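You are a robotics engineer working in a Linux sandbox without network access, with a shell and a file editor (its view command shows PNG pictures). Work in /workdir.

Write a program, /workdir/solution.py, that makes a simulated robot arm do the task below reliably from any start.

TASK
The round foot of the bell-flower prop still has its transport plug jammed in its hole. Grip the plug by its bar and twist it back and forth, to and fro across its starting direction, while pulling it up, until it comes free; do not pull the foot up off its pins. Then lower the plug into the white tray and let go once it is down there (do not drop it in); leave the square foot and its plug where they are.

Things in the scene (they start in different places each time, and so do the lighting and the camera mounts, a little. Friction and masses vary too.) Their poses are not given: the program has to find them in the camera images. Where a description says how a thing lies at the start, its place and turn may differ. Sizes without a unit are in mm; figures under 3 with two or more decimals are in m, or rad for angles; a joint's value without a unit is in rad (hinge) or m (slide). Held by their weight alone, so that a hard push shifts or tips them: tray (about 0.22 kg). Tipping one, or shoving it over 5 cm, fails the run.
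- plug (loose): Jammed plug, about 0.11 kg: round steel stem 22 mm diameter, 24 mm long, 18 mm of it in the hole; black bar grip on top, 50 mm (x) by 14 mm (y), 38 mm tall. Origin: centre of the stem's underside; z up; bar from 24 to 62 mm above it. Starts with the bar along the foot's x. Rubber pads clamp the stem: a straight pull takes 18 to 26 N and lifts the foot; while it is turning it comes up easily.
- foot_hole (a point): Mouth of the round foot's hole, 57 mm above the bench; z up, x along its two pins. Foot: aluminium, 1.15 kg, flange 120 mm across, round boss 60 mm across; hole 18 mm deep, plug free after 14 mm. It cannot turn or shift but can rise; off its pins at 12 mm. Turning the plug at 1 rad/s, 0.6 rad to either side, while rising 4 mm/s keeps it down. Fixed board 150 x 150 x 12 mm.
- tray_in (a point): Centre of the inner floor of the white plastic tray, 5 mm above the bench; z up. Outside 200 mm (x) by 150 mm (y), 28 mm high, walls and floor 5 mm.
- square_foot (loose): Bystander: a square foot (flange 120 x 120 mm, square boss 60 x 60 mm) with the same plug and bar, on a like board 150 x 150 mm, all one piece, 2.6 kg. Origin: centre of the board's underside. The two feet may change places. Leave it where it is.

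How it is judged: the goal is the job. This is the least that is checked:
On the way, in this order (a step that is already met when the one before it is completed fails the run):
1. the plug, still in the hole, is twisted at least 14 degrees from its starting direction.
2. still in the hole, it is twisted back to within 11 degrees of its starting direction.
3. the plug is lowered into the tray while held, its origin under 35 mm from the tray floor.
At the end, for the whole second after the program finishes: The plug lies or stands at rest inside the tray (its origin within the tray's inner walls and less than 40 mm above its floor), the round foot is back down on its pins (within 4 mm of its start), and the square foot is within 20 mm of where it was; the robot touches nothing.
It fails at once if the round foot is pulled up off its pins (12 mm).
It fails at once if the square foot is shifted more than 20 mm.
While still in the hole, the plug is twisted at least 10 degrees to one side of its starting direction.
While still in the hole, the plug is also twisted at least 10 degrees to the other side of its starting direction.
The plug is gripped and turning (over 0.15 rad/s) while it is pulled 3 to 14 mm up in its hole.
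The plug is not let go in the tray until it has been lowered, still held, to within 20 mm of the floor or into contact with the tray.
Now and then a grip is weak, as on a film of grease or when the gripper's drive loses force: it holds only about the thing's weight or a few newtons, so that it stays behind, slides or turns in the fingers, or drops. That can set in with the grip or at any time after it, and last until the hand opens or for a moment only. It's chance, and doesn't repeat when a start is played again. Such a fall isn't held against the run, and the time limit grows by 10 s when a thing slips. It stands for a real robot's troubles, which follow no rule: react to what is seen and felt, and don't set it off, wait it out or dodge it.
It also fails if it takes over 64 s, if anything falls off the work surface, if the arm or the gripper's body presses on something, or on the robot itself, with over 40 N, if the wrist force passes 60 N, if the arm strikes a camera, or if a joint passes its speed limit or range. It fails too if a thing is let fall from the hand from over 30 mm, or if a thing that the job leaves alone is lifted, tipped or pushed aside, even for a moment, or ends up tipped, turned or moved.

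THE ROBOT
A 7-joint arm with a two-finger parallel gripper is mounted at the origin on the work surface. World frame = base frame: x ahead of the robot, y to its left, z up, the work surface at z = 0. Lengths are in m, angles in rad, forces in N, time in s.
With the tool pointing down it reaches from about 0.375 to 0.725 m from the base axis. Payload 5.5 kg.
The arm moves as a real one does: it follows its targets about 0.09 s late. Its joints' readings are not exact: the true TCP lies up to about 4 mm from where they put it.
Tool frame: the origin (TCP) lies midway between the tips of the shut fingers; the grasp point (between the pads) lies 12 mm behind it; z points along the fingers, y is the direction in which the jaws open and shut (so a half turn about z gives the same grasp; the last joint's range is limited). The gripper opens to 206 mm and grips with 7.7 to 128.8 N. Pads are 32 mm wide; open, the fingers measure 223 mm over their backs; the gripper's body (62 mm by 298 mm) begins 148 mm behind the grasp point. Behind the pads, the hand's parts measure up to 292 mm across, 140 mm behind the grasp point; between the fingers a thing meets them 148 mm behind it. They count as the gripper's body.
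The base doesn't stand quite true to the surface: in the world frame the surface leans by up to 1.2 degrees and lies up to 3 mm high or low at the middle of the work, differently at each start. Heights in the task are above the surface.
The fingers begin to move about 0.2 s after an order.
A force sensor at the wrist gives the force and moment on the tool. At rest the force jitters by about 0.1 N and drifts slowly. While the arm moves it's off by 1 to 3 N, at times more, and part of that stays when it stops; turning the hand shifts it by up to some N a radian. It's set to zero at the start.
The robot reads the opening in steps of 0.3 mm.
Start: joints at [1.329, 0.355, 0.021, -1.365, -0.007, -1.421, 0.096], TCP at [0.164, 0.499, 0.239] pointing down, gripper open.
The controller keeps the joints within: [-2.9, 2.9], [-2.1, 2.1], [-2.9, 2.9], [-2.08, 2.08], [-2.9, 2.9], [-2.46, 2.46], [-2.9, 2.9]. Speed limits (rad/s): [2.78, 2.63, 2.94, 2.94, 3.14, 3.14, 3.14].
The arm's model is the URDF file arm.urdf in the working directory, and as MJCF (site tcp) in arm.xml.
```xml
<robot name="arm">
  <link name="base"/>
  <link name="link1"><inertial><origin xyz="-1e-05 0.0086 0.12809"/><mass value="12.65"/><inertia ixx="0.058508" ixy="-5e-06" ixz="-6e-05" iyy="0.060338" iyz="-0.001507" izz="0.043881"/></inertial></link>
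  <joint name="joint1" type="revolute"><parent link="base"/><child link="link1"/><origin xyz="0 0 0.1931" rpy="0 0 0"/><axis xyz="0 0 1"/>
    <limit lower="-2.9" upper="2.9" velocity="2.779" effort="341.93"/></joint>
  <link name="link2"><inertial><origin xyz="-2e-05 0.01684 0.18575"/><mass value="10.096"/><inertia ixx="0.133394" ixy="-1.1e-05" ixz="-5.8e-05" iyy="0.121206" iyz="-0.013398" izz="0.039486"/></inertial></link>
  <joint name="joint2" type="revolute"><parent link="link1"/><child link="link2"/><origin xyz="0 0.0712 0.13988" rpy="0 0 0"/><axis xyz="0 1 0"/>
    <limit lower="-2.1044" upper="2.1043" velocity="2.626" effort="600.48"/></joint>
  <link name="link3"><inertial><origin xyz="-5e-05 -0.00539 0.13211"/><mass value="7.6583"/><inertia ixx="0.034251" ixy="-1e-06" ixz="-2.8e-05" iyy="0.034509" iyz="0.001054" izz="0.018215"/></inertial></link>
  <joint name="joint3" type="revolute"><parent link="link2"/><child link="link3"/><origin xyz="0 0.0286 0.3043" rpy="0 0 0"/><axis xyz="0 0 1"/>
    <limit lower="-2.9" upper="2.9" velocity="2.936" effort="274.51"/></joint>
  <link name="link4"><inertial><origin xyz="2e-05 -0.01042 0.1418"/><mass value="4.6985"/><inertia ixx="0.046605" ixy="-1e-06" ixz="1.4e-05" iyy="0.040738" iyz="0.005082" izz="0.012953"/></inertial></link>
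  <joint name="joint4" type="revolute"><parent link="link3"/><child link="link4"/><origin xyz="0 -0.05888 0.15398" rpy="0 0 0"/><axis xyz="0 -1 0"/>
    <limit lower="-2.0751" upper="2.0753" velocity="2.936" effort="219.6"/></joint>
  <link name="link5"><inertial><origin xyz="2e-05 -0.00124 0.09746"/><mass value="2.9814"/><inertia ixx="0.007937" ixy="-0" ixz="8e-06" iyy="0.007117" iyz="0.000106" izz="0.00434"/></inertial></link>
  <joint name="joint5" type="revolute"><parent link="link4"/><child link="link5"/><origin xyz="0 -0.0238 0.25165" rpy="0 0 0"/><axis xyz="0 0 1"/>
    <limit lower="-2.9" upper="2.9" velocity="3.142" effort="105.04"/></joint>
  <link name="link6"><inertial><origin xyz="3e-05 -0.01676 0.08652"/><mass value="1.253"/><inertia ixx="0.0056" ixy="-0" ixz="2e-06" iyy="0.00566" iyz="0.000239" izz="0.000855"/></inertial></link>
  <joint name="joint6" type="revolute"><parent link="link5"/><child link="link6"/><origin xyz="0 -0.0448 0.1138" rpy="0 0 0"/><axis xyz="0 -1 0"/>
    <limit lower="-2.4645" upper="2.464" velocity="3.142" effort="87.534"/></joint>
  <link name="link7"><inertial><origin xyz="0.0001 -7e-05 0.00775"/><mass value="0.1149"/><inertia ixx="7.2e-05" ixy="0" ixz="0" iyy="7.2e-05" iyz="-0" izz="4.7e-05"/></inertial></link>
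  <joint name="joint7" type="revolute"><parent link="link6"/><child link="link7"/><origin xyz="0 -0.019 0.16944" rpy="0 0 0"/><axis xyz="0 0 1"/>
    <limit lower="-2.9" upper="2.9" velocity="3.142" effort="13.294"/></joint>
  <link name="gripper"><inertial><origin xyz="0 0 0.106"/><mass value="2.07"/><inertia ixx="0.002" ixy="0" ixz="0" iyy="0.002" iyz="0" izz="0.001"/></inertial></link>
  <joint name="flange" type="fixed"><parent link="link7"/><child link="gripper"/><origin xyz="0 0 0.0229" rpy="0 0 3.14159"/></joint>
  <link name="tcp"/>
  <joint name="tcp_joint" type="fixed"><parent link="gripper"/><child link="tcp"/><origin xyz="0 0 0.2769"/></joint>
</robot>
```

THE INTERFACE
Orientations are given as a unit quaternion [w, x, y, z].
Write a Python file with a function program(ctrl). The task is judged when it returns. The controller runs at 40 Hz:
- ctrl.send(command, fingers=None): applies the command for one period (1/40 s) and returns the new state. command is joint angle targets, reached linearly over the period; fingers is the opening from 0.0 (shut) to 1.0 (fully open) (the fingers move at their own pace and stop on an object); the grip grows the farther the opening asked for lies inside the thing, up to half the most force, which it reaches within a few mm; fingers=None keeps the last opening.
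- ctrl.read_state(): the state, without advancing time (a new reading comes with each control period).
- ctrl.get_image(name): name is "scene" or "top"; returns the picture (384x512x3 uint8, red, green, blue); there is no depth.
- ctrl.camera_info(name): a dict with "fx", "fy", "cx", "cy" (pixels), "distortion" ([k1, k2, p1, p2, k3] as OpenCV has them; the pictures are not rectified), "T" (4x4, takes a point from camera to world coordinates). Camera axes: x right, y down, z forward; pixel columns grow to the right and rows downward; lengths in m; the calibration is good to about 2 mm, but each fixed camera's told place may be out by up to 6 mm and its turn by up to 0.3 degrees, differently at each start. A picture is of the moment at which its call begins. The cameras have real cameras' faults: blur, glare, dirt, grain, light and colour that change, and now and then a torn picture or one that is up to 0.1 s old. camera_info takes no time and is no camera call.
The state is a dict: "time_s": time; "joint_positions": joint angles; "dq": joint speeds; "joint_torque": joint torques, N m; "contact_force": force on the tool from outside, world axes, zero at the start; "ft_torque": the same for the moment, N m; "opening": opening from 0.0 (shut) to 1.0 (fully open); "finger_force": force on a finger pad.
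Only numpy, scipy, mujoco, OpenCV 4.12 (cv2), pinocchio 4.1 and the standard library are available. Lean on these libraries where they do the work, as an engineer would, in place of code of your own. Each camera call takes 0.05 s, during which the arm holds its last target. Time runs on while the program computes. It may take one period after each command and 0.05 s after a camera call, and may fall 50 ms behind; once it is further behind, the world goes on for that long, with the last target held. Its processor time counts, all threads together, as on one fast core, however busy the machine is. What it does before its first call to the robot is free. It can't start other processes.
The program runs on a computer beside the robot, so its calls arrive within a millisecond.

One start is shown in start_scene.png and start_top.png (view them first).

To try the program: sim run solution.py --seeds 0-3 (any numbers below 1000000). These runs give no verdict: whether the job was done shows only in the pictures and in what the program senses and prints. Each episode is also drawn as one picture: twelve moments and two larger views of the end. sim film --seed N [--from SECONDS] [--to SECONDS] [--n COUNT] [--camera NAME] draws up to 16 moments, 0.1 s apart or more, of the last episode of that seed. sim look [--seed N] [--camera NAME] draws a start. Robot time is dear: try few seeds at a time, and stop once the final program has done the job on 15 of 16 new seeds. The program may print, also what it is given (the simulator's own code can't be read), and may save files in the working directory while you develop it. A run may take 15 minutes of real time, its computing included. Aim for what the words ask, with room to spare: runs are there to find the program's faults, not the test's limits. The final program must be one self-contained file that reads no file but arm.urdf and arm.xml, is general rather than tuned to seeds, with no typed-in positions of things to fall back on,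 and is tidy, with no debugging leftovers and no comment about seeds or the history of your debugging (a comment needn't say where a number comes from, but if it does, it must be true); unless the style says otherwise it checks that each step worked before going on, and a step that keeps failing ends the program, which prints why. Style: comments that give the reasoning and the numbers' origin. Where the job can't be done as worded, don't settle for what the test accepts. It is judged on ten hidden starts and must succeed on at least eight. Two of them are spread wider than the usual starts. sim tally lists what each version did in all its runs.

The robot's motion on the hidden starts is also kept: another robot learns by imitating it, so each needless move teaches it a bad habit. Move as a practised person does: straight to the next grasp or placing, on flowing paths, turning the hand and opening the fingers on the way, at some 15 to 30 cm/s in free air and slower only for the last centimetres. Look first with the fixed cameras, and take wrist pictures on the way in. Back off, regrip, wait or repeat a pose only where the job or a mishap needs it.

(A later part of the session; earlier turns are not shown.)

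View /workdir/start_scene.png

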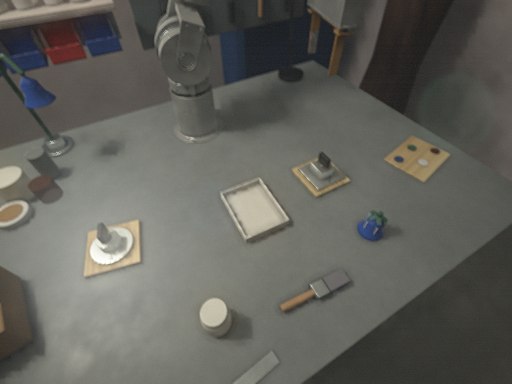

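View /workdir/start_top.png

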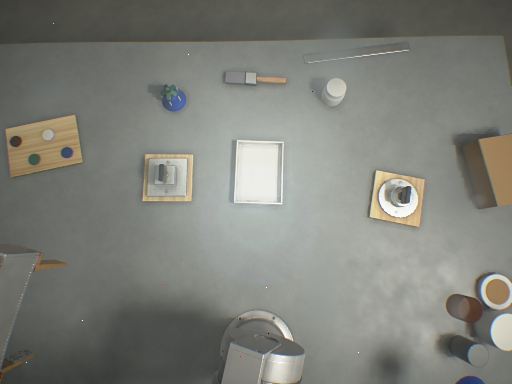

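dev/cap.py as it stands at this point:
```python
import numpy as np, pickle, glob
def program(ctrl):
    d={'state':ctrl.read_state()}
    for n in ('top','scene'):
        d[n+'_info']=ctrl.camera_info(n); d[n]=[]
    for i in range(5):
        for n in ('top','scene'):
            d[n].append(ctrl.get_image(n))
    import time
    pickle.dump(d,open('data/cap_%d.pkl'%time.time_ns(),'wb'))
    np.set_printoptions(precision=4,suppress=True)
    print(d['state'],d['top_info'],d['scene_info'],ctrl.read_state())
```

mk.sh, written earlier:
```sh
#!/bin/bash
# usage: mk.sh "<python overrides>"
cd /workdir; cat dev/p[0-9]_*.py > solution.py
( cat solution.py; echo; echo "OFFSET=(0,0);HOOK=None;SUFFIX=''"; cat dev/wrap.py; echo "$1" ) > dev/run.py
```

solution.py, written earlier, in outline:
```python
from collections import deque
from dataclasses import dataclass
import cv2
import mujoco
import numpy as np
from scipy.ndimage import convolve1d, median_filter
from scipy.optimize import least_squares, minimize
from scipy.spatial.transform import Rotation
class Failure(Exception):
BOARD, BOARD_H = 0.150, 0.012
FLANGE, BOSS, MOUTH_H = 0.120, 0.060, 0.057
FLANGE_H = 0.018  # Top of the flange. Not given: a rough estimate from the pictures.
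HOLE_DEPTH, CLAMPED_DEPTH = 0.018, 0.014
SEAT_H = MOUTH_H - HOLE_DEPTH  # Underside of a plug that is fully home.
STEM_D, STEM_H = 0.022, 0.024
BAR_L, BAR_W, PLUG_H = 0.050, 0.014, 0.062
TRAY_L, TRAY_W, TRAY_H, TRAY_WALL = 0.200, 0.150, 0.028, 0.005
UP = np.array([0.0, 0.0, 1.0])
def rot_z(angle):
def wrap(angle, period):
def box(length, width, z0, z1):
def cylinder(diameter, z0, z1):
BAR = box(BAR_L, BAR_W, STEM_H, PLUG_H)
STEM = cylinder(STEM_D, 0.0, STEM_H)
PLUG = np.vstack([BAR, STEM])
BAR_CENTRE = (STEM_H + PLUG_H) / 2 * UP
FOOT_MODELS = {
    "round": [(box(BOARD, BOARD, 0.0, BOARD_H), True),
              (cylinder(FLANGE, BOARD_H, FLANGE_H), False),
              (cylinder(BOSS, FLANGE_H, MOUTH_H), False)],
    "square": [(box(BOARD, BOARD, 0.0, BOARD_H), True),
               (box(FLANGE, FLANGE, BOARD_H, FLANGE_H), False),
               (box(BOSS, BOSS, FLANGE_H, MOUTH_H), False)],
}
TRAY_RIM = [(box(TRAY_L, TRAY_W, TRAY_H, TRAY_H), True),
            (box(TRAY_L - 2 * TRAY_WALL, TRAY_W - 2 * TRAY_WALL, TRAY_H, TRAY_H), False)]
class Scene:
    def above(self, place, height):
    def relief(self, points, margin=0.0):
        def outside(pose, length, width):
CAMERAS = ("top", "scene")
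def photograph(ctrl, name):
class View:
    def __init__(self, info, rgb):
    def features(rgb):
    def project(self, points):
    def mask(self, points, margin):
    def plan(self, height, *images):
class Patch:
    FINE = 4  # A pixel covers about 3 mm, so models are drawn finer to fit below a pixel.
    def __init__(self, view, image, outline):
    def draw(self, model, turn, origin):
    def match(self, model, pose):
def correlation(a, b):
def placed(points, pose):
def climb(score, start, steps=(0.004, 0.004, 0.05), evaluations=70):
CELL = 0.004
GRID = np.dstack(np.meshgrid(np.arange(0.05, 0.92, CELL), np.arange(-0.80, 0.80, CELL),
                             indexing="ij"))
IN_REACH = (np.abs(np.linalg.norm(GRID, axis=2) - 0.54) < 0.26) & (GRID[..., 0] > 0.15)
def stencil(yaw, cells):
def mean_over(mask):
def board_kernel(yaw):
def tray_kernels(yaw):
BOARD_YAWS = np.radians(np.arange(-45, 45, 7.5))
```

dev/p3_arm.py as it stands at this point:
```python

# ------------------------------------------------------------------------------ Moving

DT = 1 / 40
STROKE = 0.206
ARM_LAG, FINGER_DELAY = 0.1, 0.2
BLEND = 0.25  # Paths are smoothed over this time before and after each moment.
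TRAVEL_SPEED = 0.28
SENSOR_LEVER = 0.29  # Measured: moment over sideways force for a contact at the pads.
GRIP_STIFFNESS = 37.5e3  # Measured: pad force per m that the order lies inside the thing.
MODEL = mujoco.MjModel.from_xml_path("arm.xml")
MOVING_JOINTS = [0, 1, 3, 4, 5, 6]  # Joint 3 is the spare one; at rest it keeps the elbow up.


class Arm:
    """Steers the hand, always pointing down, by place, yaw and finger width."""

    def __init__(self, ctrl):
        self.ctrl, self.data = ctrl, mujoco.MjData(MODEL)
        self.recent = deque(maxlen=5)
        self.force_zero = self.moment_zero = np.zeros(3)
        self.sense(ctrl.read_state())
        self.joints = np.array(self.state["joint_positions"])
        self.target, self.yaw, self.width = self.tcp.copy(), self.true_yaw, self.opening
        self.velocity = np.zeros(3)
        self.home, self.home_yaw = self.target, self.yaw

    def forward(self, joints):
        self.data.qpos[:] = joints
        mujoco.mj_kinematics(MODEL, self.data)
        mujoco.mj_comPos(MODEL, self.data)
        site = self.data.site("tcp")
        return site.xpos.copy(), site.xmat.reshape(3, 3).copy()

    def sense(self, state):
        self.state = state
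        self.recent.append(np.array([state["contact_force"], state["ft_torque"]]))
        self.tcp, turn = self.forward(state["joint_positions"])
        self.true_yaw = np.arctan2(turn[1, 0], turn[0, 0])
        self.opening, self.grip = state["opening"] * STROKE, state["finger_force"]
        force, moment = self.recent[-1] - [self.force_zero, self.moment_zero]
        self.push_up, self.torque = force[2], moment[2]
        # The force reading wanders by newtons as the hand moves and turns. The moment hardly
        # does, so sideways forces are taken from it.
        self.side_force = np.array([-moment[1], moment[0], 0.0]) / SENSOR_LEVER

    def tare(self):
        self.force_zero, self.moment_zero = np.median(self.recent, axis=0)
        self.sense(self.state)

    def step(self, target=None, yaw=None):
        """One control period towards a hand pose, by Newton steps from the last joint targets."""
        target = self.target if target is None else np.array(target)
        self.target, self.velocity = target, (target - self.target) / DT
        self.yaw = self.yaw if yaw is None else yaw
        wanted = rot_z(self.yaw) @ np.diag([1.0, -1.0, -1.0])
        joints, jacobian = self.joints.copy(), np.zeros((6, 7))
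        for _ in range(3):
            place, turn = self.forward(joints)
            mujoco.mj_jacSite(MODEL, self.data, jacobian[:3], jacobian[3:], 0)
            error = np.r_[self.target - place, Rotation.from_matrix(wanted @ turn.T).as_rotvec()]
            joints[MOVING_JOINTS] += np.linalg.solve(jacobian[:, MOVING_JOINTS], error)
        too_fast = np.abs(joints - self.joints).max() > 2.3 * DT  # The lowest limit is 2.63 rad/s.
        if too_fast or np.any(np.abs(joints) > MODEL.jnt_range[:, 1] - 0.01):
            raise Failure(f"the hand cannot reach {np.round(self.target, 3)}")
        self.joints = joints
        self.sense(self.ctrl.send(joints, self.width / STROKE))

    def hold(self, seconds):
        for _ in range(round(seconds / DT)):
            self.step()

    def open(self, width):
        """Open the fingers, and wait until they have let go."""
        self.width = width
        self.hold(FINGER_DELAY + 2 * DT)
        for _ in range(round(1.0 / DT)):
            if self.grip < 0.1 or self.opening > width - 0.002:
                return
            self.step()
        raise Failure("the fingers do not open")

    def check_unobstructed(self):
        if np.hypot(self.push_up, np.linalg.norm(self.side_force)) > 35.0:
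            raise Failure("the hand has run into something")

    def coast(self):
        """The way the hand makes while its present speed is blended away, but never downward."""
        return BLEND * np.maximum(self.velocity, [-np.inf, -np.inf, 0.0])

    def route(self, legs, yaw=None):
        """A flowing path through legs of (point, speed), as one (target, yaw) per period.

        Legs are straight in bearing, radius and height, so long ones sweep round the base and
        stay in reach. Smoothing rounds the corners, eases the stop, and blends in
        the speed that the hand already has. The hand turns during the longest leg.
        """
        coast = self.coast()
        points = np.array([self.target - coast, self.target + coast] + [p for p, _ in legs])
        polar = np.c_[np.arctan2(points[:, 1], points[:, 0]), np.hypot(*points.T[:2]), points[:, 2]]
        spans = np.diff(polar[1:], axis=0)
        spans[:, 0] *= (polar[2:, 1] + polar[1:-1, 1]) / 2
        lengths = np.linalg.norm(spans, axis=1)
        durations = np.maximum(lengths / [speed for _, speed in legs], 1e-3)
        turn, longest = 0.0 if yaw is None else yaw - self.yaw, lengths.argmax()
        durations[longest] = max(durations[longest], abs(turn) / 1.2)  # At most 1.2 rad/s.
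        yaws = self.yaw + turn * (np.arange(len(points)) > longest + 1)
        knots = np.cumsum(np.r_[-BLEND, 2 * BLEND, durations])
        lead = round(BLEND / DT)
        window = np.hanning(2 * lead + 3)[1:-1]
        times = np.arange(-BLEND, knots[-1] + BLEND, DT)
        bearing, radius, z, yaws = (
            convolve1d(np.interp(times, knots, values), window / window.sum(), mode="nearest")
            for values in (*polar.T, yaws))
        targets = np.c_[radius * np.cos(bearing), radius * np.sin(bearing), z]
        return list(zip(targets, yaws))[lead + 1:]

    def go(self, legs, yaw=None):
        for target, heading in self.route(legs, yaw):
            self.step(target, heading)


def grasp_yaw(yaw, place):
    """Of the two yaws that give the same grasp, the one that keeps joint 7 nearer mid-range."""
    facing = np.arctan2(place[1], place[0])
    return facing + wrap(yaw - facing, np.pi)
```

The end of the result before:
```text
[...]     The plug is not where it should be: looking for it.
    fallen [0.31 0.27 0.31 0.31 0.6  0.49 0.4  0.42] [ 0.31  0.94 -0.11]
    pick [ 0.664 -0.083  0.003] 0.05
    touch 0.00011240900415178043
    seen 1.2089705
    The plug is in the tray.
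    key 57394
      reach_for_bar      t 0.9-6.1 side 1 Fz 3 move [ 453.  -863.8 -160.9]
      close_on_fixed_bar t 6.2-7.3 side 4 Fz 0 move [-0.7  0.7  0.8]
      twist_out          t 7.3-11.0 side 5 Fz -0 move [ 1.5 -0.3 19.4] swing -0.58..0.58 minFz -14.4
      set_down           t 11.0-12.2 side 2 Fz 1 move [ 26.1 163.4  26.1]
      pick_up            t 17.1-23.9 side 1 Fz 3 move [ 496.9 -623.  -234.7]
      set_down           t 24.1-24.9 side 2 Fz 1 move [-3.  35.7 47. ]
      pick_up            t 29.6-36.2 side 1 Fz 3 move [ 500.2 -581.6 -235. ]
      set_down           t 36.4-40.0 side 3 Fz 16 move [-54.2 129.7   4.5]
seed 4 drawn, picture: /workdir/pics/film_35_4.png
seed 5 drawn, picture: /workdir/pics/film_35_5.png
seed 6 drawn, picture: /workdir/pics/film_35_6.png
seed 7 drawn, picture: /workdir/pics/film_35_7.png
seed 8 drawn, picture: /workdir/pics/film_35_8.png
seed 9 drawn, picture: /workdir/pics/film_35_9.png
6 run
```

```bash
cd /workdir; python3 dev/plot.py data/log_57394.npy 22.5 25.5; cat > dev/ws.py <<'E'
import sys; sys.path.insert(0,'.')
from solution import *
np.set_printoptions(precision=2,suppress=True)
class C:
    q=np.array([1.329,0.355,0.021,-1.365,-0.007,-1.421,0.096])
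    def read_state(s): return dict(joint_positions=s.q,contact_force=np.zeros(3),ft_torque=np.zeros(3),opening=1,finger_force=0)
    def send(s,q,f): s.q=q;return s.read_state()
for z in (0.003,0.035,.075,.16):
  for r1 in (.25,.95):
    a=Arm(C());a.go([(np.array([.5,0,z]),.28)],0)
    try:
        for r in np.linspace(.5,r1,400): a.step([r,0,z])
    except Failure: pass
    print(z,round(r,3),a.joints)
E
python3 dev/ws.py; sim film --seed 9 --from 23.5 --to 25.2 --n 8
```

View /workdir/dev/out/plot.png

```text
0.003 0.411 [ 0.1   0.39  0.02 -2.07 -0.01 -0.68  0.13]
0.003 0.814 [ 0.06  1.36  0.02 -0.1  -0.02 -1.69  0.06]
0.035 0.398 [ 0.1   0.31  0.02 -2.07 -0.01 -0.76  0.13]
0.035 0.807 [ 0.06  1.3   0.02 -0.13 -0.02 -1.71  0.06]
0.075 0.379 [ 0.11  0.21  0.02 -2.06 -0.01 -0.87  0.13]
0.075 0.798 [ 0.06  1.26  0.02 -0.1  -0.02 -1.78  0.06]
0.16 0.316 [ 0.13 -0.04  0.02 -2.06  0.   -1.11  0.15]
0.16 0.772 [ 0.06  1.14  0.02 -0.13 -0.02 -1.87  0.06]
picture: /workdir/pics/part_1_9.png
```

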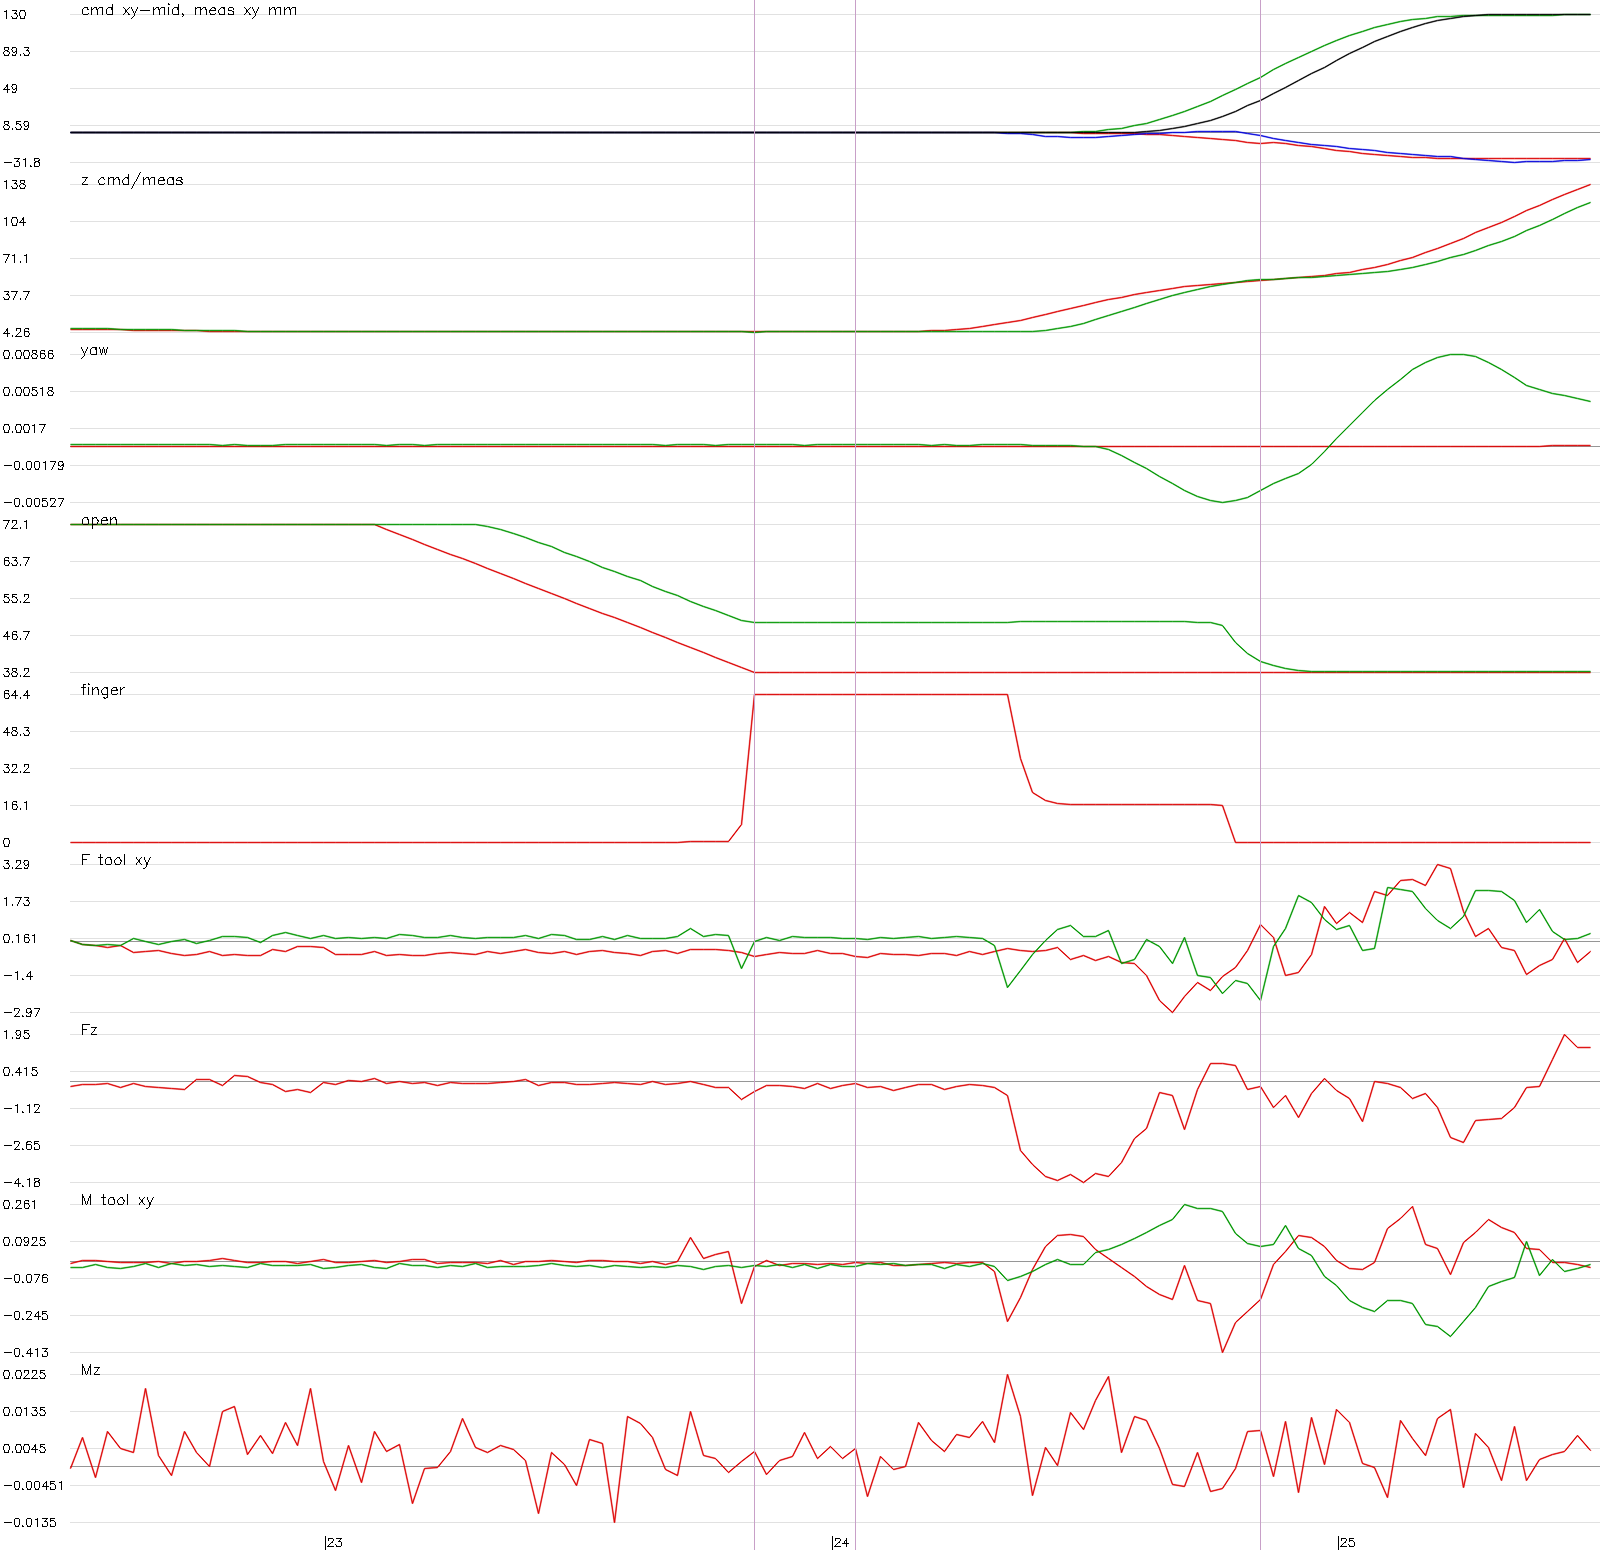

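```bash
cd /workdir; python3 - <<'E'
p='dev/p3_arm.py';s=open(p).read()
a=s.index("    def step(");b=s.index("    def hold(")
s=s[:a]+'''    def solve(self, target, yaw, folded):
        """Joints and lean for a hand pose, by Newton steps from the last joint targets.

        If folded, the elbow stays at its limit and the hand leans towards the base instead.
        """
        joints, lean, jacobian = self.joints.copy(), 0.0, np.zeros((6, 7))
        lean_axis = rot_z(np.arctan2(target[1], target[0]))[:, 1]
        if folded:
            joints[ELBOW] = ELBOW_FOLDED
        for _ in range(4):
            place, turn = self.forward(joints)
            mujoco.mj_jacSite(MODEL, self.data, jacobian[:3], jacobian[3:], 0)
            wanted = Rotation.from_rotvec(lean * lean_axis).as_matrix() @ rot_z(yaw) @ POINT_DOWN
            error = np.r_[target - place, Rotation.from_matrix(wanted @ turn.T).as_rotvec()]
            if folded:
                jacobian[:, ELBOW] = np.r_[0.0, 0.0, 0.0, -lean_axis]
            change = np.zeros(7)
            change[MOVING_JOINTS] = np.linalg.solve(jacobian[:, MOVING_JOINTS], error)
            if folded:
                lean, change[ELBOW] = lean + change[ELBOW], 0.0
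            joints += change
        return joints, lean

    def step(self, target=None, yaw=None):
        """One control period towards a hand pose; what is left out stays as it is."""
        target = self.target if target is None else np.array(target)
        self.target, self.velocity = target, (target - self.target) / DT
        self.yaw = self.yaw if yaw is None else yaw
        joints, lean = self.solve(target, self.yaw, folded=False)
        if joints[ELBOW] < ELBOW_FOLDED:
            joints, lean = self.solve(target, self.yaw, folded=True)
        too_fast = np.abs(joints - self.joints).max() > 2.3 * DT  # The lowest limit is 2.63 rad/s.
        if too_fast or lean > 0.2 or np.any(np.abs(joints) > MODEL.jnt_range[:, 1] - 0.01):
            raise Failure(f"the hand cannot reach {np.round(target, 3)}")
        self.joints = joints
        self.sense(self.ctrl.send(joints, self.width / STROKE))

'''+s[b:]
s=s.replace("keeps the elbow up.\n","keeps the elbow up.\nELBOW, ELBOW_FOLDED = 3, -2.05  # Joint 4, just short of its limit: met about 0.4 m from the base.\nPOINT_DOWN = np.diag([1.0, -1.0, -1.0])\n").replace("hand, always pointing down, by","hand, pointing down, by")
open(p,'w').write(s)
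E
dev/mk.sh ""; python3 dev/ws.py; sed -i 's/range(5)/range(3)/; /print(/d' dev/cap.py; sim run dev/cap.py --seeds 100-123 | grep -c ran
cat > dev/t3.py <<'E'
import sys,glob,pickle; sys.path.insert(0,'.')
import solution as S
from solution import *
rng=np.random.default_rng(0)
class F:
    def __init__(s,d,g=None): s.d=d;s.i=0;s.g=g
    def camera_info(s,n): return s.d[n+'_info']
    def get_image(s,n):
        s.i+=1;im=s.d[n][s.i%3]
        return im if s.g is None else s.g(im.astype('f4'),n).clip(0,255).astype('u1')
def expo(level,noise,blur=0):
    def g(im,n):
        if blur: im=cv2.GaussianBlur(im,(0,0),blur)
        return im*level/np.median(im[130:260,120:400])+rng.normal(0,noise,im.shape)
    return g
G={'bright':expo(235,8),'dark':expo(45,7),'blur':expo(130,4,1.5),'warm':lambda im,n:im*[1.25,1,.75],'cold':lambda im,n:im*[.8,1,1.25]}
ims=[];bad=0
for f in sorted(glob.glob('data/cap_*.pkl'))+sorted(glob.glob('data/s*.pkl')):
    d=pickle.load(open(f,'rb'));c=F(d)
    try: sc=survey(c)
    except Failure as e: print(f,'FAIL',e);continue
    o=[]
    for k,g in G.items():
        try:
            s2=survey(F(d,g));e=s2.round_foot-sc.round_foot;et=np.linalg.norm((s2.tray-sc.tray)[:2])
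            o.append('%s %.1f/%.1f/%.2f/%.0f'%(k,np.linalg.norm(e[:2])*1e3,(s2.above(sc.round_foot,0)-sc.above(sc.round_foot,0))[2]*1e3,wrap(e[2],np.pi),et*1e3))
        except Failure as e: o.append(k+' FAIL '+str(e)[24:34])
    print(c.i,sc.round_foot.round(2),sc.tray.round(2),' | '.join(o))
    v=sc.views[0];im=cv2.resize(d['top'][0][...,::-1],None,fx=1.3,fy=1.3)
    for P,col in ((placed(BAR+SEAT_H*UP,sc.round_foot),(0,0,255)),(placed(FOOT_MODELS['round'][0][0],sc.round_foot),(0,0,255)),(placed(TRAY_RIM[0][0],sc.tray),(0,200,0)),(placed(FOOT_MODELS['round'][0][0],sc.square_foot),(255,0,0))):
        cv2.polylines(im,[cv2.convexHull(((v.project(P)+.5)*1.3).astype('i4'))],1,col)
    ims.append(im[110:330,90:590])
cv2.imwrite('dev/out/top.png',np.vstack([np.hstack(ims[i:i+4]) for i in range(0,len(ims)-3,4)]))
E
python3 dev/t3.py
```

View /workdir/dev/out/top.png

```text
0.003 0.325 [ 0.1   0.42  0.02 -2.05  0.02 -0.87  0.1 ]
0.003 0.814 [ 0.06  1.36  0.02 -0.1  -0.02 -1.69  0.06]
0.035 0.313 [ 0.1   0.34  0.02 -2.05  0.02 -0.95  0.11]
0.035 0.807 [ 0.06  1.3   0.02 -0.13 -0.02 -1.71  0.06]
0.075 0.294 [ 0.1   0.24  0.02 -2.05  0.02 -1.05  0.11]
0.075 0.799 [ 0.06  1.27  0.02 -0.09 -0.02 -1.78  0.06]
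0.16 0.25 [ 0.12 -0.    0.02 -2.05  0.02 -1.26  0.13]
0.16 0.772 [ 0.06  1.18  0.02 -0.05 -0.02 -1.92  0.06]
24
6 [ 0.44  0.35 -0.33] [0.51 0.04 0.19] bright 0.4/-0.3/0.04/1 | dark 0.7/-0.1/0.01/1 | blur 0.3/-0.2/-0.00/1 | warm 0.5/-0.2/0.00/0 | cold 0.2/-0.2/-0.00/0
6 [ 0.47  0.32 -0.13] [0.67 0.16 0.17] bright 1146.5/-5.4/0.68/1 | dark 0.6/-0.2/0.00/0 | blur 0.7/0.1/-0.00/2 | warm 0.1/-0.4/-0.01/0 | cold 0.3/-0.3/-0.00/1
6 [ 0.56 -0.33  0.06] [ 0.62  0.11 -0.04] bright 0.4/-0.0/-0.00/0 | dark 0.3/-0.1/0.01/0 | blur 0.1/-0.2/0.00/1 | warm 0.5/-0.1/0.00/0 | cold 0.4/-0.5/0.00/0
6 [ 0.41 -0.32  0.25] [ 0.54 -0.03 -0.1 ] bright 2.7/0.5/0.01/2 | dark 0.1/-0.2/-0.00/0 | blur 0.2/0.6/-0.00/1 | warm FAIL a round an | cold 0.2/-0.1/-0.00/0
6 [ 0.47  0.41 -0.01] [ 0.54  0.02 -0.02] bright 1224.1/-2.4/0.72/1 | dark 1.2/-0.2/0.01/0 | blur 0.6/-0.1/0.01/2 | warm 5.8/-3.2/-0.02/1 | cold 0.7/-0.3/-0.00/0
6 [ 0.49  0.28 -0.26] [ 0.57 -0.02 -0.05] bright 1.0/-0.9/-0.00/0 | dark 0.4/0.1/-0.01/0 | blur 0.2/0.0/-0.01/1 | warm 0.5/0.0/-0.00/0 | cold 0.0/-0.1/0.00/0
6 [ 0.45 -0.38 -0.03] [ 0.45 -0.06  0.08] bright 0.8/2.1/0.00/0 | dark 0.5/0.2/-0.00/0 | blur 0.4/0.9/-0.00/1 | warm 0.4/0.5/0.00/1 | cold 0.4/-0.1/-0.00/0
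6 [0.53 0.21 0.16] [ 0.44 -0.09 -0.08] bright 0.5/0.2/0.01/2 | dark 0.2/0.1/-0.00/0 | blur 0.0/0.1/-0.00/1 | warm 0.1/0.1/0.00/0 | cold 0.4/0.4/-0.00/1
6 [ 0.43 -0.34 -0.11] [0.47 0.03 0.18] bright 4.0/-4.5/0.01/2 | dark 0.8/-1.3/-0.00/0 | blur 1.0/-0.4/-0.01/3 | warm FAIL a round an | cold 0.3/-0.9/-0.01/0
6 [ 0.53  0.27 -0.1 ] [ 0.48  0.02 -0.06] bright FAIL the tray c | dark 0.0/-0.1/-0.01/1 | blur 0.1/-0.1/-0.00/1 | warm 0.5/-0.3/-0.01/1 | cold 0.5/-0.2/-0.00/0
6 [ 0.58 -0.31 -0.01] [ 0.46  0.08 -0.03] bright 631.5/-0.6/0.71/1 | dark 0.6/0.2/0.01/2 | blur 0.8/-0.5/0.00/2 | warm 634.2/-0.6/0.72/2 | cold 1.1/-0.1/0.01/0
6 [0.39 0.26 0.1 ] [ 0.47  0.05 -0.08] bright 2.0/0.6/0.01/2 | dark 0.9/0.2/0.01/1 | blur 0.4/0.0/0.00/1 | warm 0.2/0.2/0.00/0 | cold 0.1/-0.0/-0.00/0
6 [ 0.47  0.39 -0.33] [ 0.56 -0.06 -0.13] bright 0.9/0.4/-0.01/1 | dark 1.3/0.2/0.00/1 | blur 0.2/-0.2/-0.00/1 | warm 0.4/-0.0/0.00/0 | cold 0.3/-0.1/0.00/0
6 [ 0.4  -0.23  0.14] [0.43 0.04 0.14] bright 1.0/-0.3/-0.01/1 | dark 0.4/0.1/-0.00/1 | blur 0.5/0.1/-0.00/1 | warm 0.1/0.1/0.00/0 | cold 0.4/0.0/0.00/1
6 [0.57 0.33 0.08] [0.6  0.01 0.13] bright 0.6/0.8/0.00/1 | dark 0.6/-0.1/-0.00/1 | blur 0.6/0.4/0.00/1 | warm 0.4/0.1/0.00/0 | cold 0.6/0.2/0.00/1
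6 [ 0.55 -0.41  0.22] [0.44 0.04 0.05] bright FAIL the tray c | dark 0.2/-0.3/0.00/1 | blur 0.2/0.1/-0.00/2 | warm 0.3/0.0/0.00/1 | cold 0.2/0.3/-0.00/0
6 [ 0.59  0.26 -0.1 ] [ 0.65 -0.07  0.06] bright 0.4/-1.0/0.00/1 | dark 0.1/0.2/-0.00/1 | blur 0.3/-0.1/0.00/1 | warm 0.3/0.2/0.00/0 | cold 0.3/0.3/0.01/0
6 [ 0.53 -0.4  -0.2 ] [0.52 0.08 0.01] bright FAIL a round an | dark 0.3/0.4/0.01/1 | blur 0.3/0.5/-0.00/1 | warm FAIL a round an | cold 0.6/-0.7/0.00/0
6 [0.42 0.47 0.31] [ 0.66 -0.04  0.18] bright FAIL the tray c | dark 1.0/-0.1/-0.00/0 | blur 0.6/0.1/-0.01/1 | warm 1.5/-0.7/-0.03/1 | cold 0.8/-0.1/0.00/0
6 [ 0.45  0.27 -0.25] [ 0.59 -0.1  -0.15] bright 1.7/-0.6/-0.01/1 | dark 1.0/-0.3/-0.01/1 | blur 0.4/0.5/-0.01/1 | warm 4.1/-1.6/-0.01/3 | cold 1.8/-0.7/-0.00/1
6 [0.59 0.23 0.11] [0.63 0.04 0.01] bright 0.2/0.1/-0.00/1 | dark 0.2/0.8/0.00/0 | blur 0.3/0.1/0.00/2 | warm 0.3/0.3/-0.01/0 | cold 0.9/1.7/-0.00/1
6 [0.4  0.24 0.06] [0.5  0.03 0.09] bright 1050.0/-7.8/0.23/4 | dark 0.5/-0.2/0.01/0 | blur 0.3/-0.3/0.00/2 | warm 0.5/-0.9/-0.00/0 | cold 0.1/-0.2/0.00/0
6 [ 0.61  0.28 -0.21] [ 0.49  0.01 -0.1 ] bright FAIL a round an | dark 0.6/0.5/0.00/0 | blur 0.2/0.2/-0.00/2 | warm 0.8/-0.3/-0.00/1 | cold 0.3/-0.3/-0.01/0
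6 [ 0.57 -0.25 -0.22] [ 0.62 -0.04  0.17] bright FAIL the tray c | dark 1.3/-0.3/0.01/2 | blur 0.2/0.0/-0.00/1 | warm 2.3/-0.3/-0.00/2 | cold 0.2/0.1/0.00/1
6 [ 0.39 -0.2   0.32] [ 0.49  0.02 -0.15] bright 0.9/-0.3/0.00/2 | dark 0.2/-0.1/-0.00/0 | blur 0.2/-0.1/-0.00/2 | warm 0.4/0.1/0.00/1 | cold 0.3/-0.1/-0.01/1
6 [ 0.48  0.2  -0.35] [ 0.52 -0.02  0.15] bright 1.2/-2.4/-0.02/1 | dark 0.8/-0.3/0.01/1 | blur 0.2/-0.1/0.00/1 | warm 0.1/-1.0/-0.00/1 | cold 0.8/-0.4/0.00/1
6 [ 0.48  0.37 -0.25] [ 0.52 -0.05 -0.15] bright 1.2/-0.6/0.00/1 | dark 0.2/0.0/0.00/0 | blur 0.5/-0.2/0.00/1 | warm 0.2/0.0/-0.00/0 | cold 0.3/-0.1/0.00/0
6 [ 0.54  0.22 -0.34] [ 0.5  -0.14  0.08] bright FAIL the tray c | dark 2.4/0.8/0.01/1 | blur 0.2/0.2/-0.00/41 | warm 1.9/0.7/0.01/2 | cold 1.8/0.6/0.01/1
6 [ 0.51 -0.35  0.06] [ 0.6   0.13 -0.09] bright 0.3/0.4/-0.00/1 | dark 0.4/0.1/-0.01/0 | blur 0.1/0.4/-0.00/1 | warm 0.3/0.1/-0.00/0 | cold 0.1/0.0/-0.00/0
6 [ 0.5  -0.44 -0.15] [ 0.58 -0.03 -0.05] bright 0.7/2.3/-0.01/0 | dark 0.2/0.7/0.00/0 | blur 0.2/0.2/-0.00/1 | warm 0.2/0.7/0.00/0 | cold 0.4/1.0/-0.00/1
6 [ 0.4   0.39 -0.28] [0.66 0.03 0.19] bright FAIL a round an | dark 0.7/0.3/0.00/0 | blur 0.5/0.3/-0.00/0 | warm 1.0/-0.8/-0.00/0 | cold 0.6/0.0/-0.01/0
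6 [ 0.49  0.25 -0.3 ] [0.62 0.04 0.18] bright 1.0/-0.4/0.00/1 | dark 0.5/-0.6/-0.00/1 | blur 0.2/0.0/-0.00/1 | warm 0.3/0.2/0.00/0 | cold 0.2/0.3/-0.00/1
6 [ 0.48 -0.27 -0.19] [ 0.43 -0.07  0.2 ] bright 0.0/0.2/-0.02/2 | dark 0.3/-0.2/-0.00/1 | blur 0.3/-0.5/0.00/1 | warm 0.6/-0.5/0.00/1 | cold 0.2/-0.0/-0.00/0
6 [ 0.45  0.28 -0.09] [ 0.59  0.04 -0.18] bright 0.6/-0.2/0.00/0 | dark 0.6/-0.3/0.01/0 | blur 0.3/0.0/-0.00/0 | warm 0.3/-0.1/0.00/0 | cold 0.4/0.2/-0.00/0
6 [ 0.62 -0.36  0.2 ] [ 0.61  0.05 -0.08] bright FAIL a round an | dark 2.2/-1.1/0.00/1 | blur 0.4/0.3/-0.00/2 | warm FAIL a round an | cold 0.2/-0.1/-0.00/0
6 [0.47 0.38 0.19] [ 0.44 -0.01 -0.1 ] bright 0.1/-0.5/0.00/0 | dark 0.5/-0.1/-0.00/0 | blur 0.4/0.2/0.00/1 | warm 0.7/-0.2/0.01/1 | cold 0.8/0.1/-0.00/1
```

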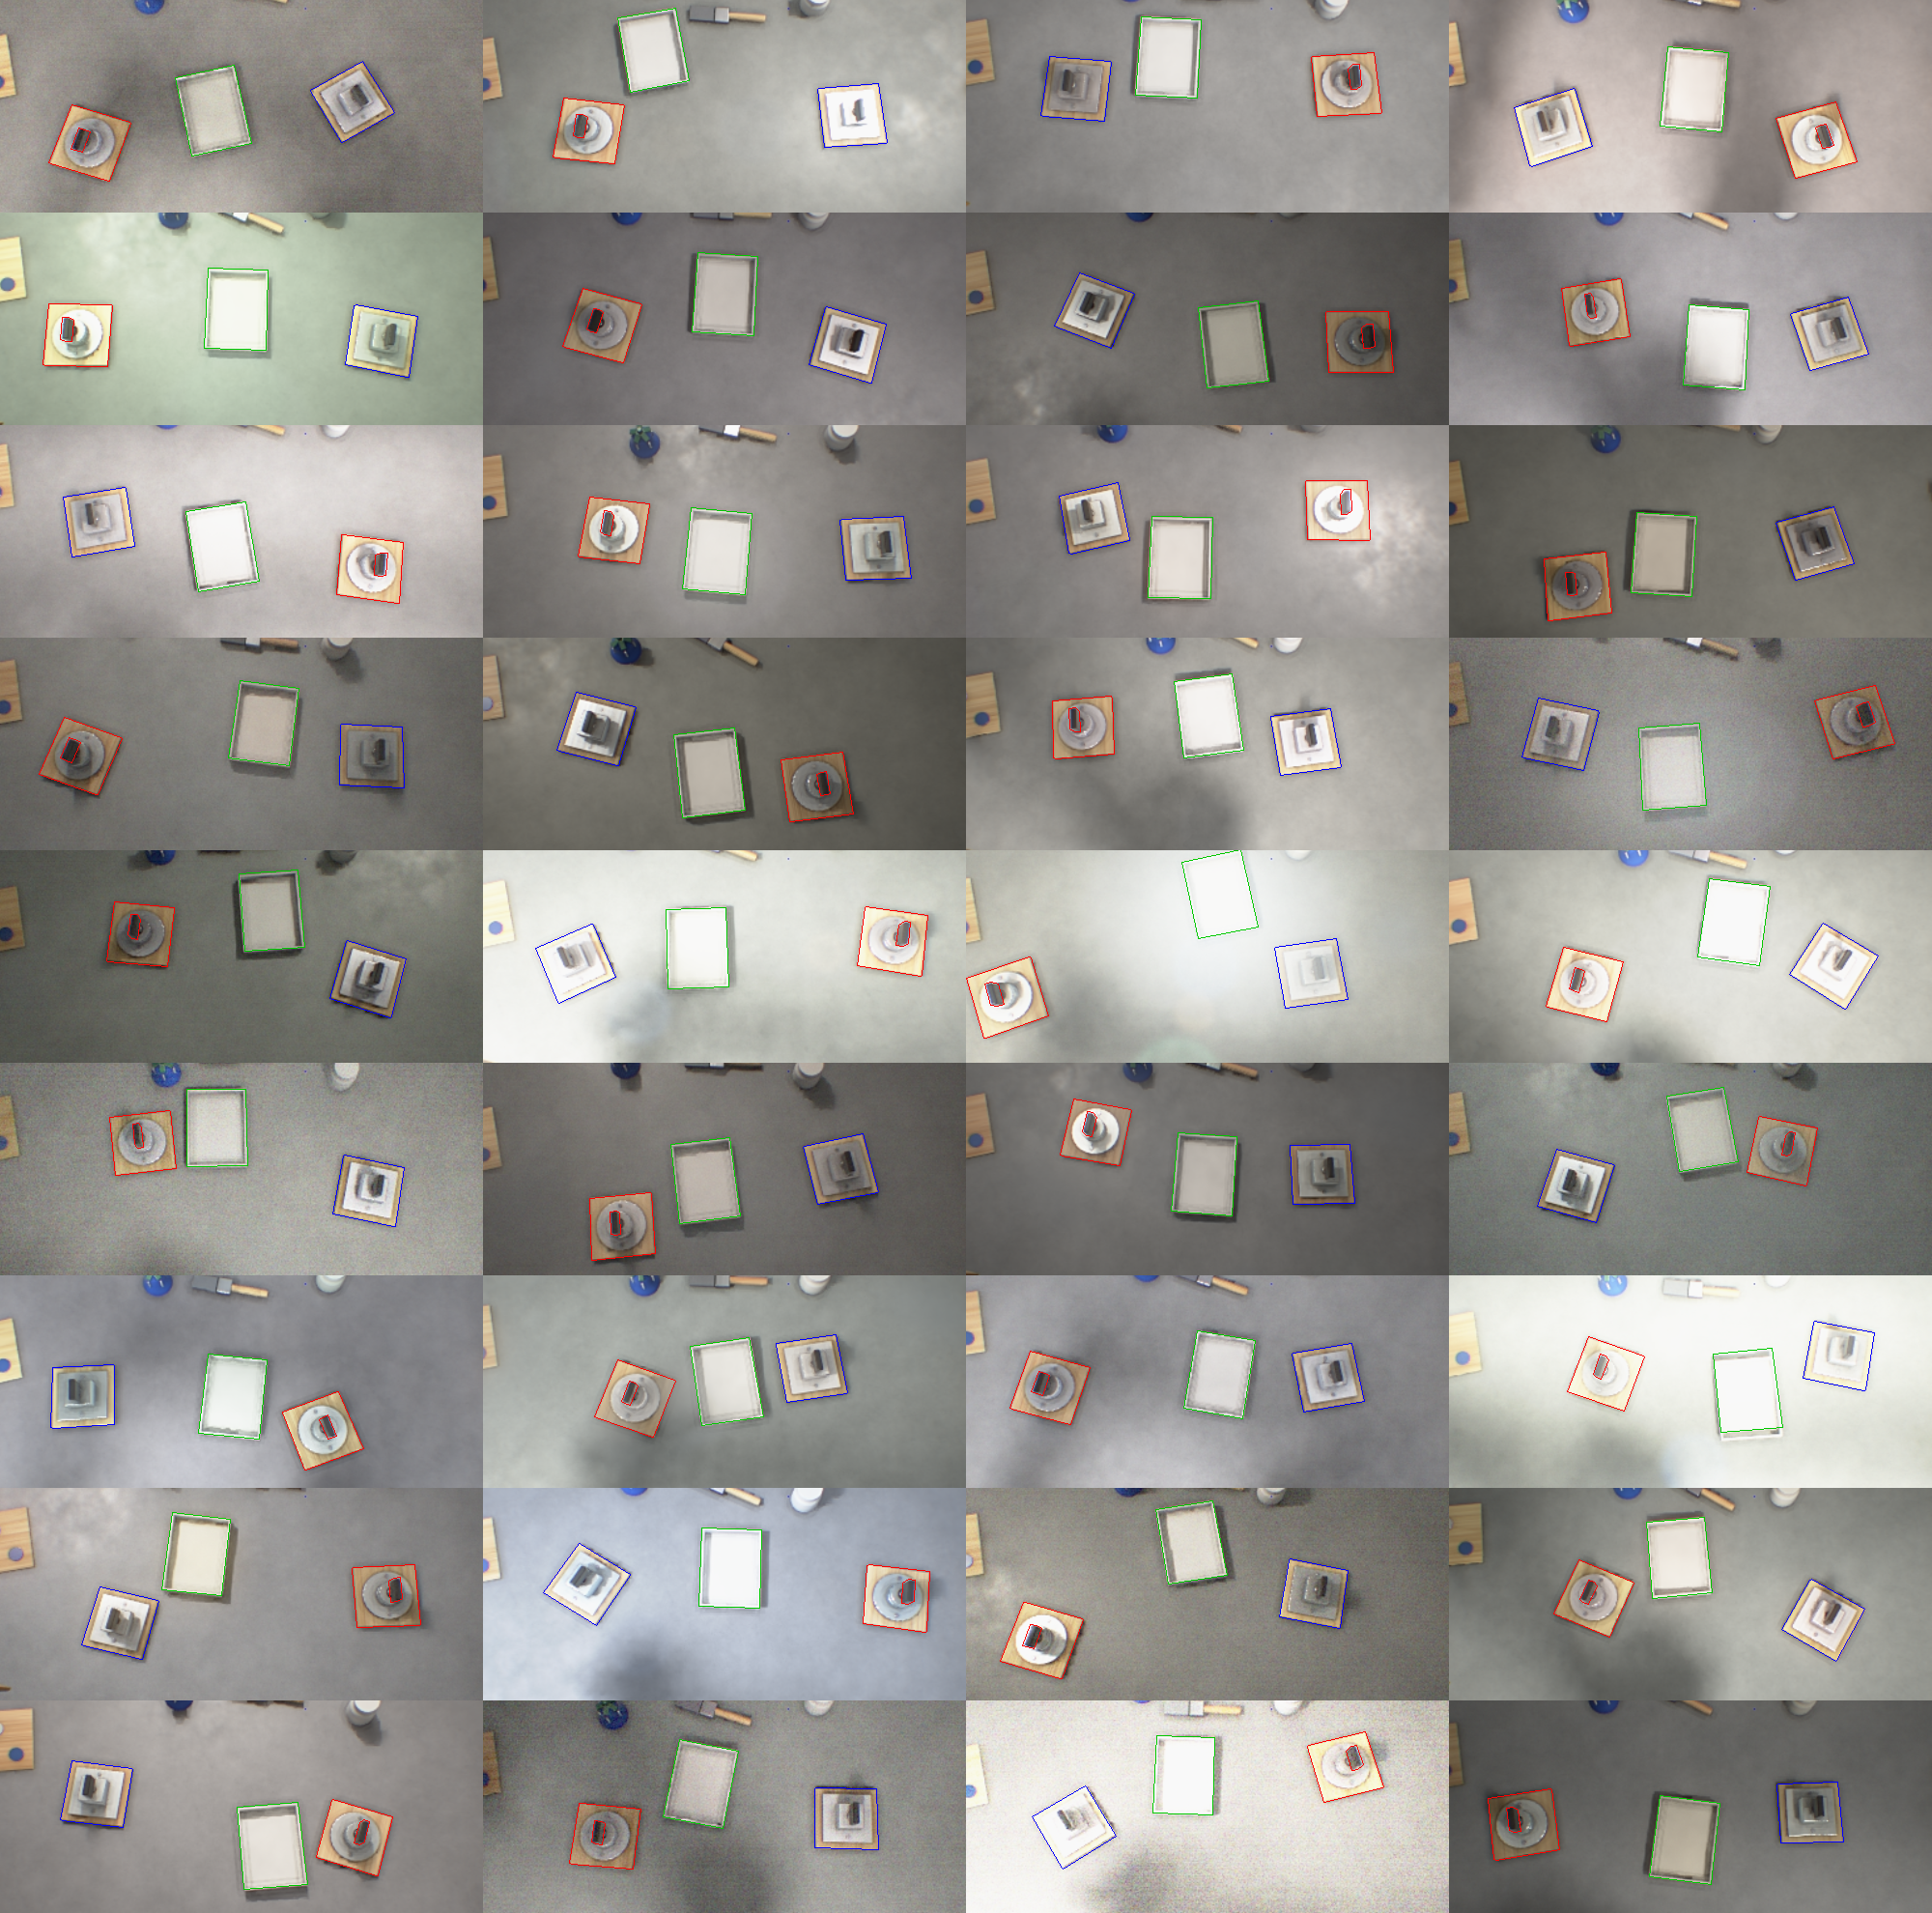

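```bash
cd /workdir; cat > dev/t4.py <<'E'
import sys,glob,pickle; sys.path.insert(0,'.')
src=open('dev/t3.py').read().split('ims=[]')[0];exec(src)
np.set_printoptions(precision=2,suppress=True,linewidth=220)
lv=[]
for f in sorted(glob.glob('data/cap_*.pkl'))+sorted(glob.glob('data/s*.pkl')):
    d=pickle.load(open(f,'rb'));lv.append([int(np.median(d[n][0][130:260,120:400])) for n in CAMERAS])
    sc=survey(F(d))
    for k in ('real','bright'):
        c=F(d,G.get(k));views=[View(c.camera_info(n),photograph(c,n)) for n in CAMERAS]
        wood = sum(np.tanh(contrast(view.plan(BOARD_H, view.warmth)[0]) / 0.08) for view in views)
        boards = peaks([cv2.filter2D(wood, -1, k) for k in BOARD_KERNELS], BOARD_YAWS, IN_REACH, 4)
        o=[]
        for p,s in boards:
            lab='R' if np.linalg.norm((p-sc.round_foot)[:2])<.03 else 'S' if np.linalg.norm((p-sc.square_foot)[:2])<.03 else '-'
            m=np.array([[fit_foot(v,p,sh)[1] for v in views] for sh in ('round','square')])
            outline = cylinder(BOSS + 0.01, MOUTH_H, SEAT_H + PLUG_H) + [*p[:2], 0.0]
            b=max(np.mean([Patch(v,-v.light,outline).match([(BAR+SEAT_H*UP,True)],p+[0,0,a]) for v in views]) for a in (0,np.pi/2))
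            o.append('%s %.2f %s b%.2f'%(lab,s,m.ravel(),b))
        if k=='bright' and boards[1][1]<.6 or k=='real' and boards[1][1]<.9: print(k,lv[-1],' | '.join(o))
print(lv)
E
python3 dev/t4.py
```

```text
bright [170, 100] R 1.09 [0.92 0.52 0.76 0.54] b0.62 | - 0.52 [0.62 0.58 0.24 0.49] b0.00 | - 0.37 [0.35 0.62 0.24 0.52] b-0.21 | S 0.34 [0.21 0.42 0.32 0.46] b0.46
real [185, 161] R 1.30 [0.97 0.97 0.81 0.84] b0.30 | S 0.72 [0.7  0.8  0.85 0.88] b0.54 | - 0.56 [0.3  0.1  0.22 0.17] b0.20 | - 0.40 [0.18 0.36 0.13 0.2 ] b-0.11
bright [185, 161] R 1.02 [0.9  0.7  0.74 0.68] b0.32 | - 0.52 [0.14 0.24 0.01 0.2 ] b0.16 | S 0.40 [0.27 0.44 0.38 0.43] b0.36 | - 0.39 [0.31 0.32 0.31 0.31] b0.01
real [185, 157] S 0.89 [0.83 0.84 0.95 0.95] b0.55 | R 0.89 [0.85 0.95 0.69 0.82] b0.57 | - 0.49 [0.33 0.16 0.34 0.23] b0.33 | - 0.40 [0.22 0.16 0.26 0.2 ] b0.02
bright [185, 157] S 0.69 [0.76 0.71 0.84 0.75] b0.50 | - 0.47 [0.3  0.26 0.29 0.25] b0.33 | R 0.40 [0.49 0.54 0.4  0.53] b0.33 | - 0.25 [0.33 0.65 0.22 0.54] b-0.18
bright [123, 97] R 1.14 [0.92 0.9  0.74 0.74] b0.80 | S 0.57 [0.56 0.62 0.67 0.71] b0.78 | - 0.36 [0.17 0.28 0.11 0.26] b0.15 | - 0.35 [0.33 0.6  0.22 0.51] b-0.07
bright [191, 161] S 1.21 [0.83 0.85 0.94 0.93] b0.71 | R 0.48 [0.69 0.47 0.55 0.56] b0.27 | - 0.39 [0.26 0.22 0.34 0.18] b-0.07 | - 0.35 [0.35 0.52 0.25 0.46] b-0.01
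real [152, 200] S 1.05 [0.84 0.91 0.97 0.93] b0.60 | R 0.85 [0.96 0.78 0.79 0.65] b0.67 | - 0.38 [0.36 0.24 0.35 0.14] b-0.14 | - 0.35 [0.3  0.29 0.36 0.24] b-0.08
bright [152, 200] S 0.99 [0.79 0.84 0.93 0.82] b0.63 | - 0.41 [0.78 0.77 0.37 0.68] b0.00 | - 0.33 [0.28 0.25 0.33 0.19] b-0.07 | - 0.33 [0.35 0.62 0.23 0.54] b-0.19
bright [157, 124] R 1.28 [0.96 0.95 0.79 0.83] b0.74 | - 0.45 [0.12 0.16 0.1  0.14] b0.03 | S 0.45 [0.45 0.38 0.53 0.36] b0.61 | - 0.39 [0.09 0.07 0.09 0.07] b-0.13
real [213, 221] R 1.21 [0.92 0.87 0.74 0.69] b0.81 | S 0.50 [0.69 0.57 0.79 0.65] b0.70 | - 0.36 [0.31 0.25 0.32 0.17] b0.00 | - 0.36 [0.32 0.34 0.35 0.36] b-0.05
bright [213, 221] R 0.94 [0.75 0.79 0.58 0.62] b0.78 | - 0.37 [0.32 0.62 0.19 0.52] b-0.08 | - 0.33 [0.24 0.24 0.27 0.18] b0.01 | - 0.32 [0.31 0.29 0.35 0.32] b0.05
bright [104, 149] R 0.51 [0.48 0.51 0.43 0.59] b0.72 | S 0.48 [0.46 0.24 0.54 0.3 ] b0.55 | - 0.43 [0.36 0.54 0.26 0.45] b-0.29 | - 0.29 [0.23 0.24 0.22 0.25] b0.06
bright [104, 173] S 1.38 [0.78 0.87 0.93 0.94] b0.78 | - 0.51 [0.32 0.09 0.36 0.09] b0.19 | - 0.38 [0.32 0.28 0.4  0.28] b0.10 | R 0.38 [0.44 0.84 0.43 0.72] b0.61
bright [142, 157] S 0.94 [0.71 0.74 0.8  0.88] b0.79 | R 0.57 [0.81 0.66 0.66 0.59] b0.63 | - 0.47 [0.2  0.19 0.21 0.15] b0.30 | - 0.44 [0.3  0.2  0.37 0.19] b0.01
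real [232, 113] S 0.99 [0.73 0.8  0.83 0.96] b0.64 | R 0.87 [0.82 0.96 0.66 0.79] b0.73 | - 0.47 [0.25 0.01 0.3  0.05] b0.10 | - 0.37 [0.3  0.35 0.26 0.32] b-0.14
bright [133, 141] S 0.87 [0.61 0.64 0.67 0.74] b0.79 | - 0.47 [0.13 0.27 0.17 0.41] b-0.11 | - 0.44 [0.36 0.54 0.27 0.18] b-0.21 | - 0.38 [0.3  0.25 0.36 0.26] b-0.16
real [223, 158] R 1.13 [0.85 0.98 0.71 0.83] b0.81 | S 0.55 [0.44 0.66 0.53 0.82] b0.66 | - 0.33 [0.17 0.23 0.13 0.14] b0.09 | - 0.33 [0.35 0.63 0.26 0.52] b-0.14
bright [223, 158] R 0.76 [0.79 0.73 0.65 0.63] b0.81 | - 0.45 [0.19 0.29 0.26 0.4 ] b-0.13 | - 0.35 [0.37 0.61 0.27 0.51] b-0.18 | - 0.33 [0.17 0.41 0.2  0.27] b0.11
[[133, 94], [170, 100], [154, 174], [185, 161], [185, 157], [123, 97], [100, 156], [158, 140], [191, 161], [136, 160], [152, 200], [108, 107], [116, 114], [102, 112], [157, 124], [141, 149], [101, 157], [213, 221], [198, 140], [213, 159], [159, 168], [104, 149], [104, 173], [121, 173], [150, 125], [142, 157], [145, 128], [232, 113], [150, 153], [189, 135], [133, 141], [151, 128], [147, 94], [136, 148], [223, 158], [104, 186]]
```

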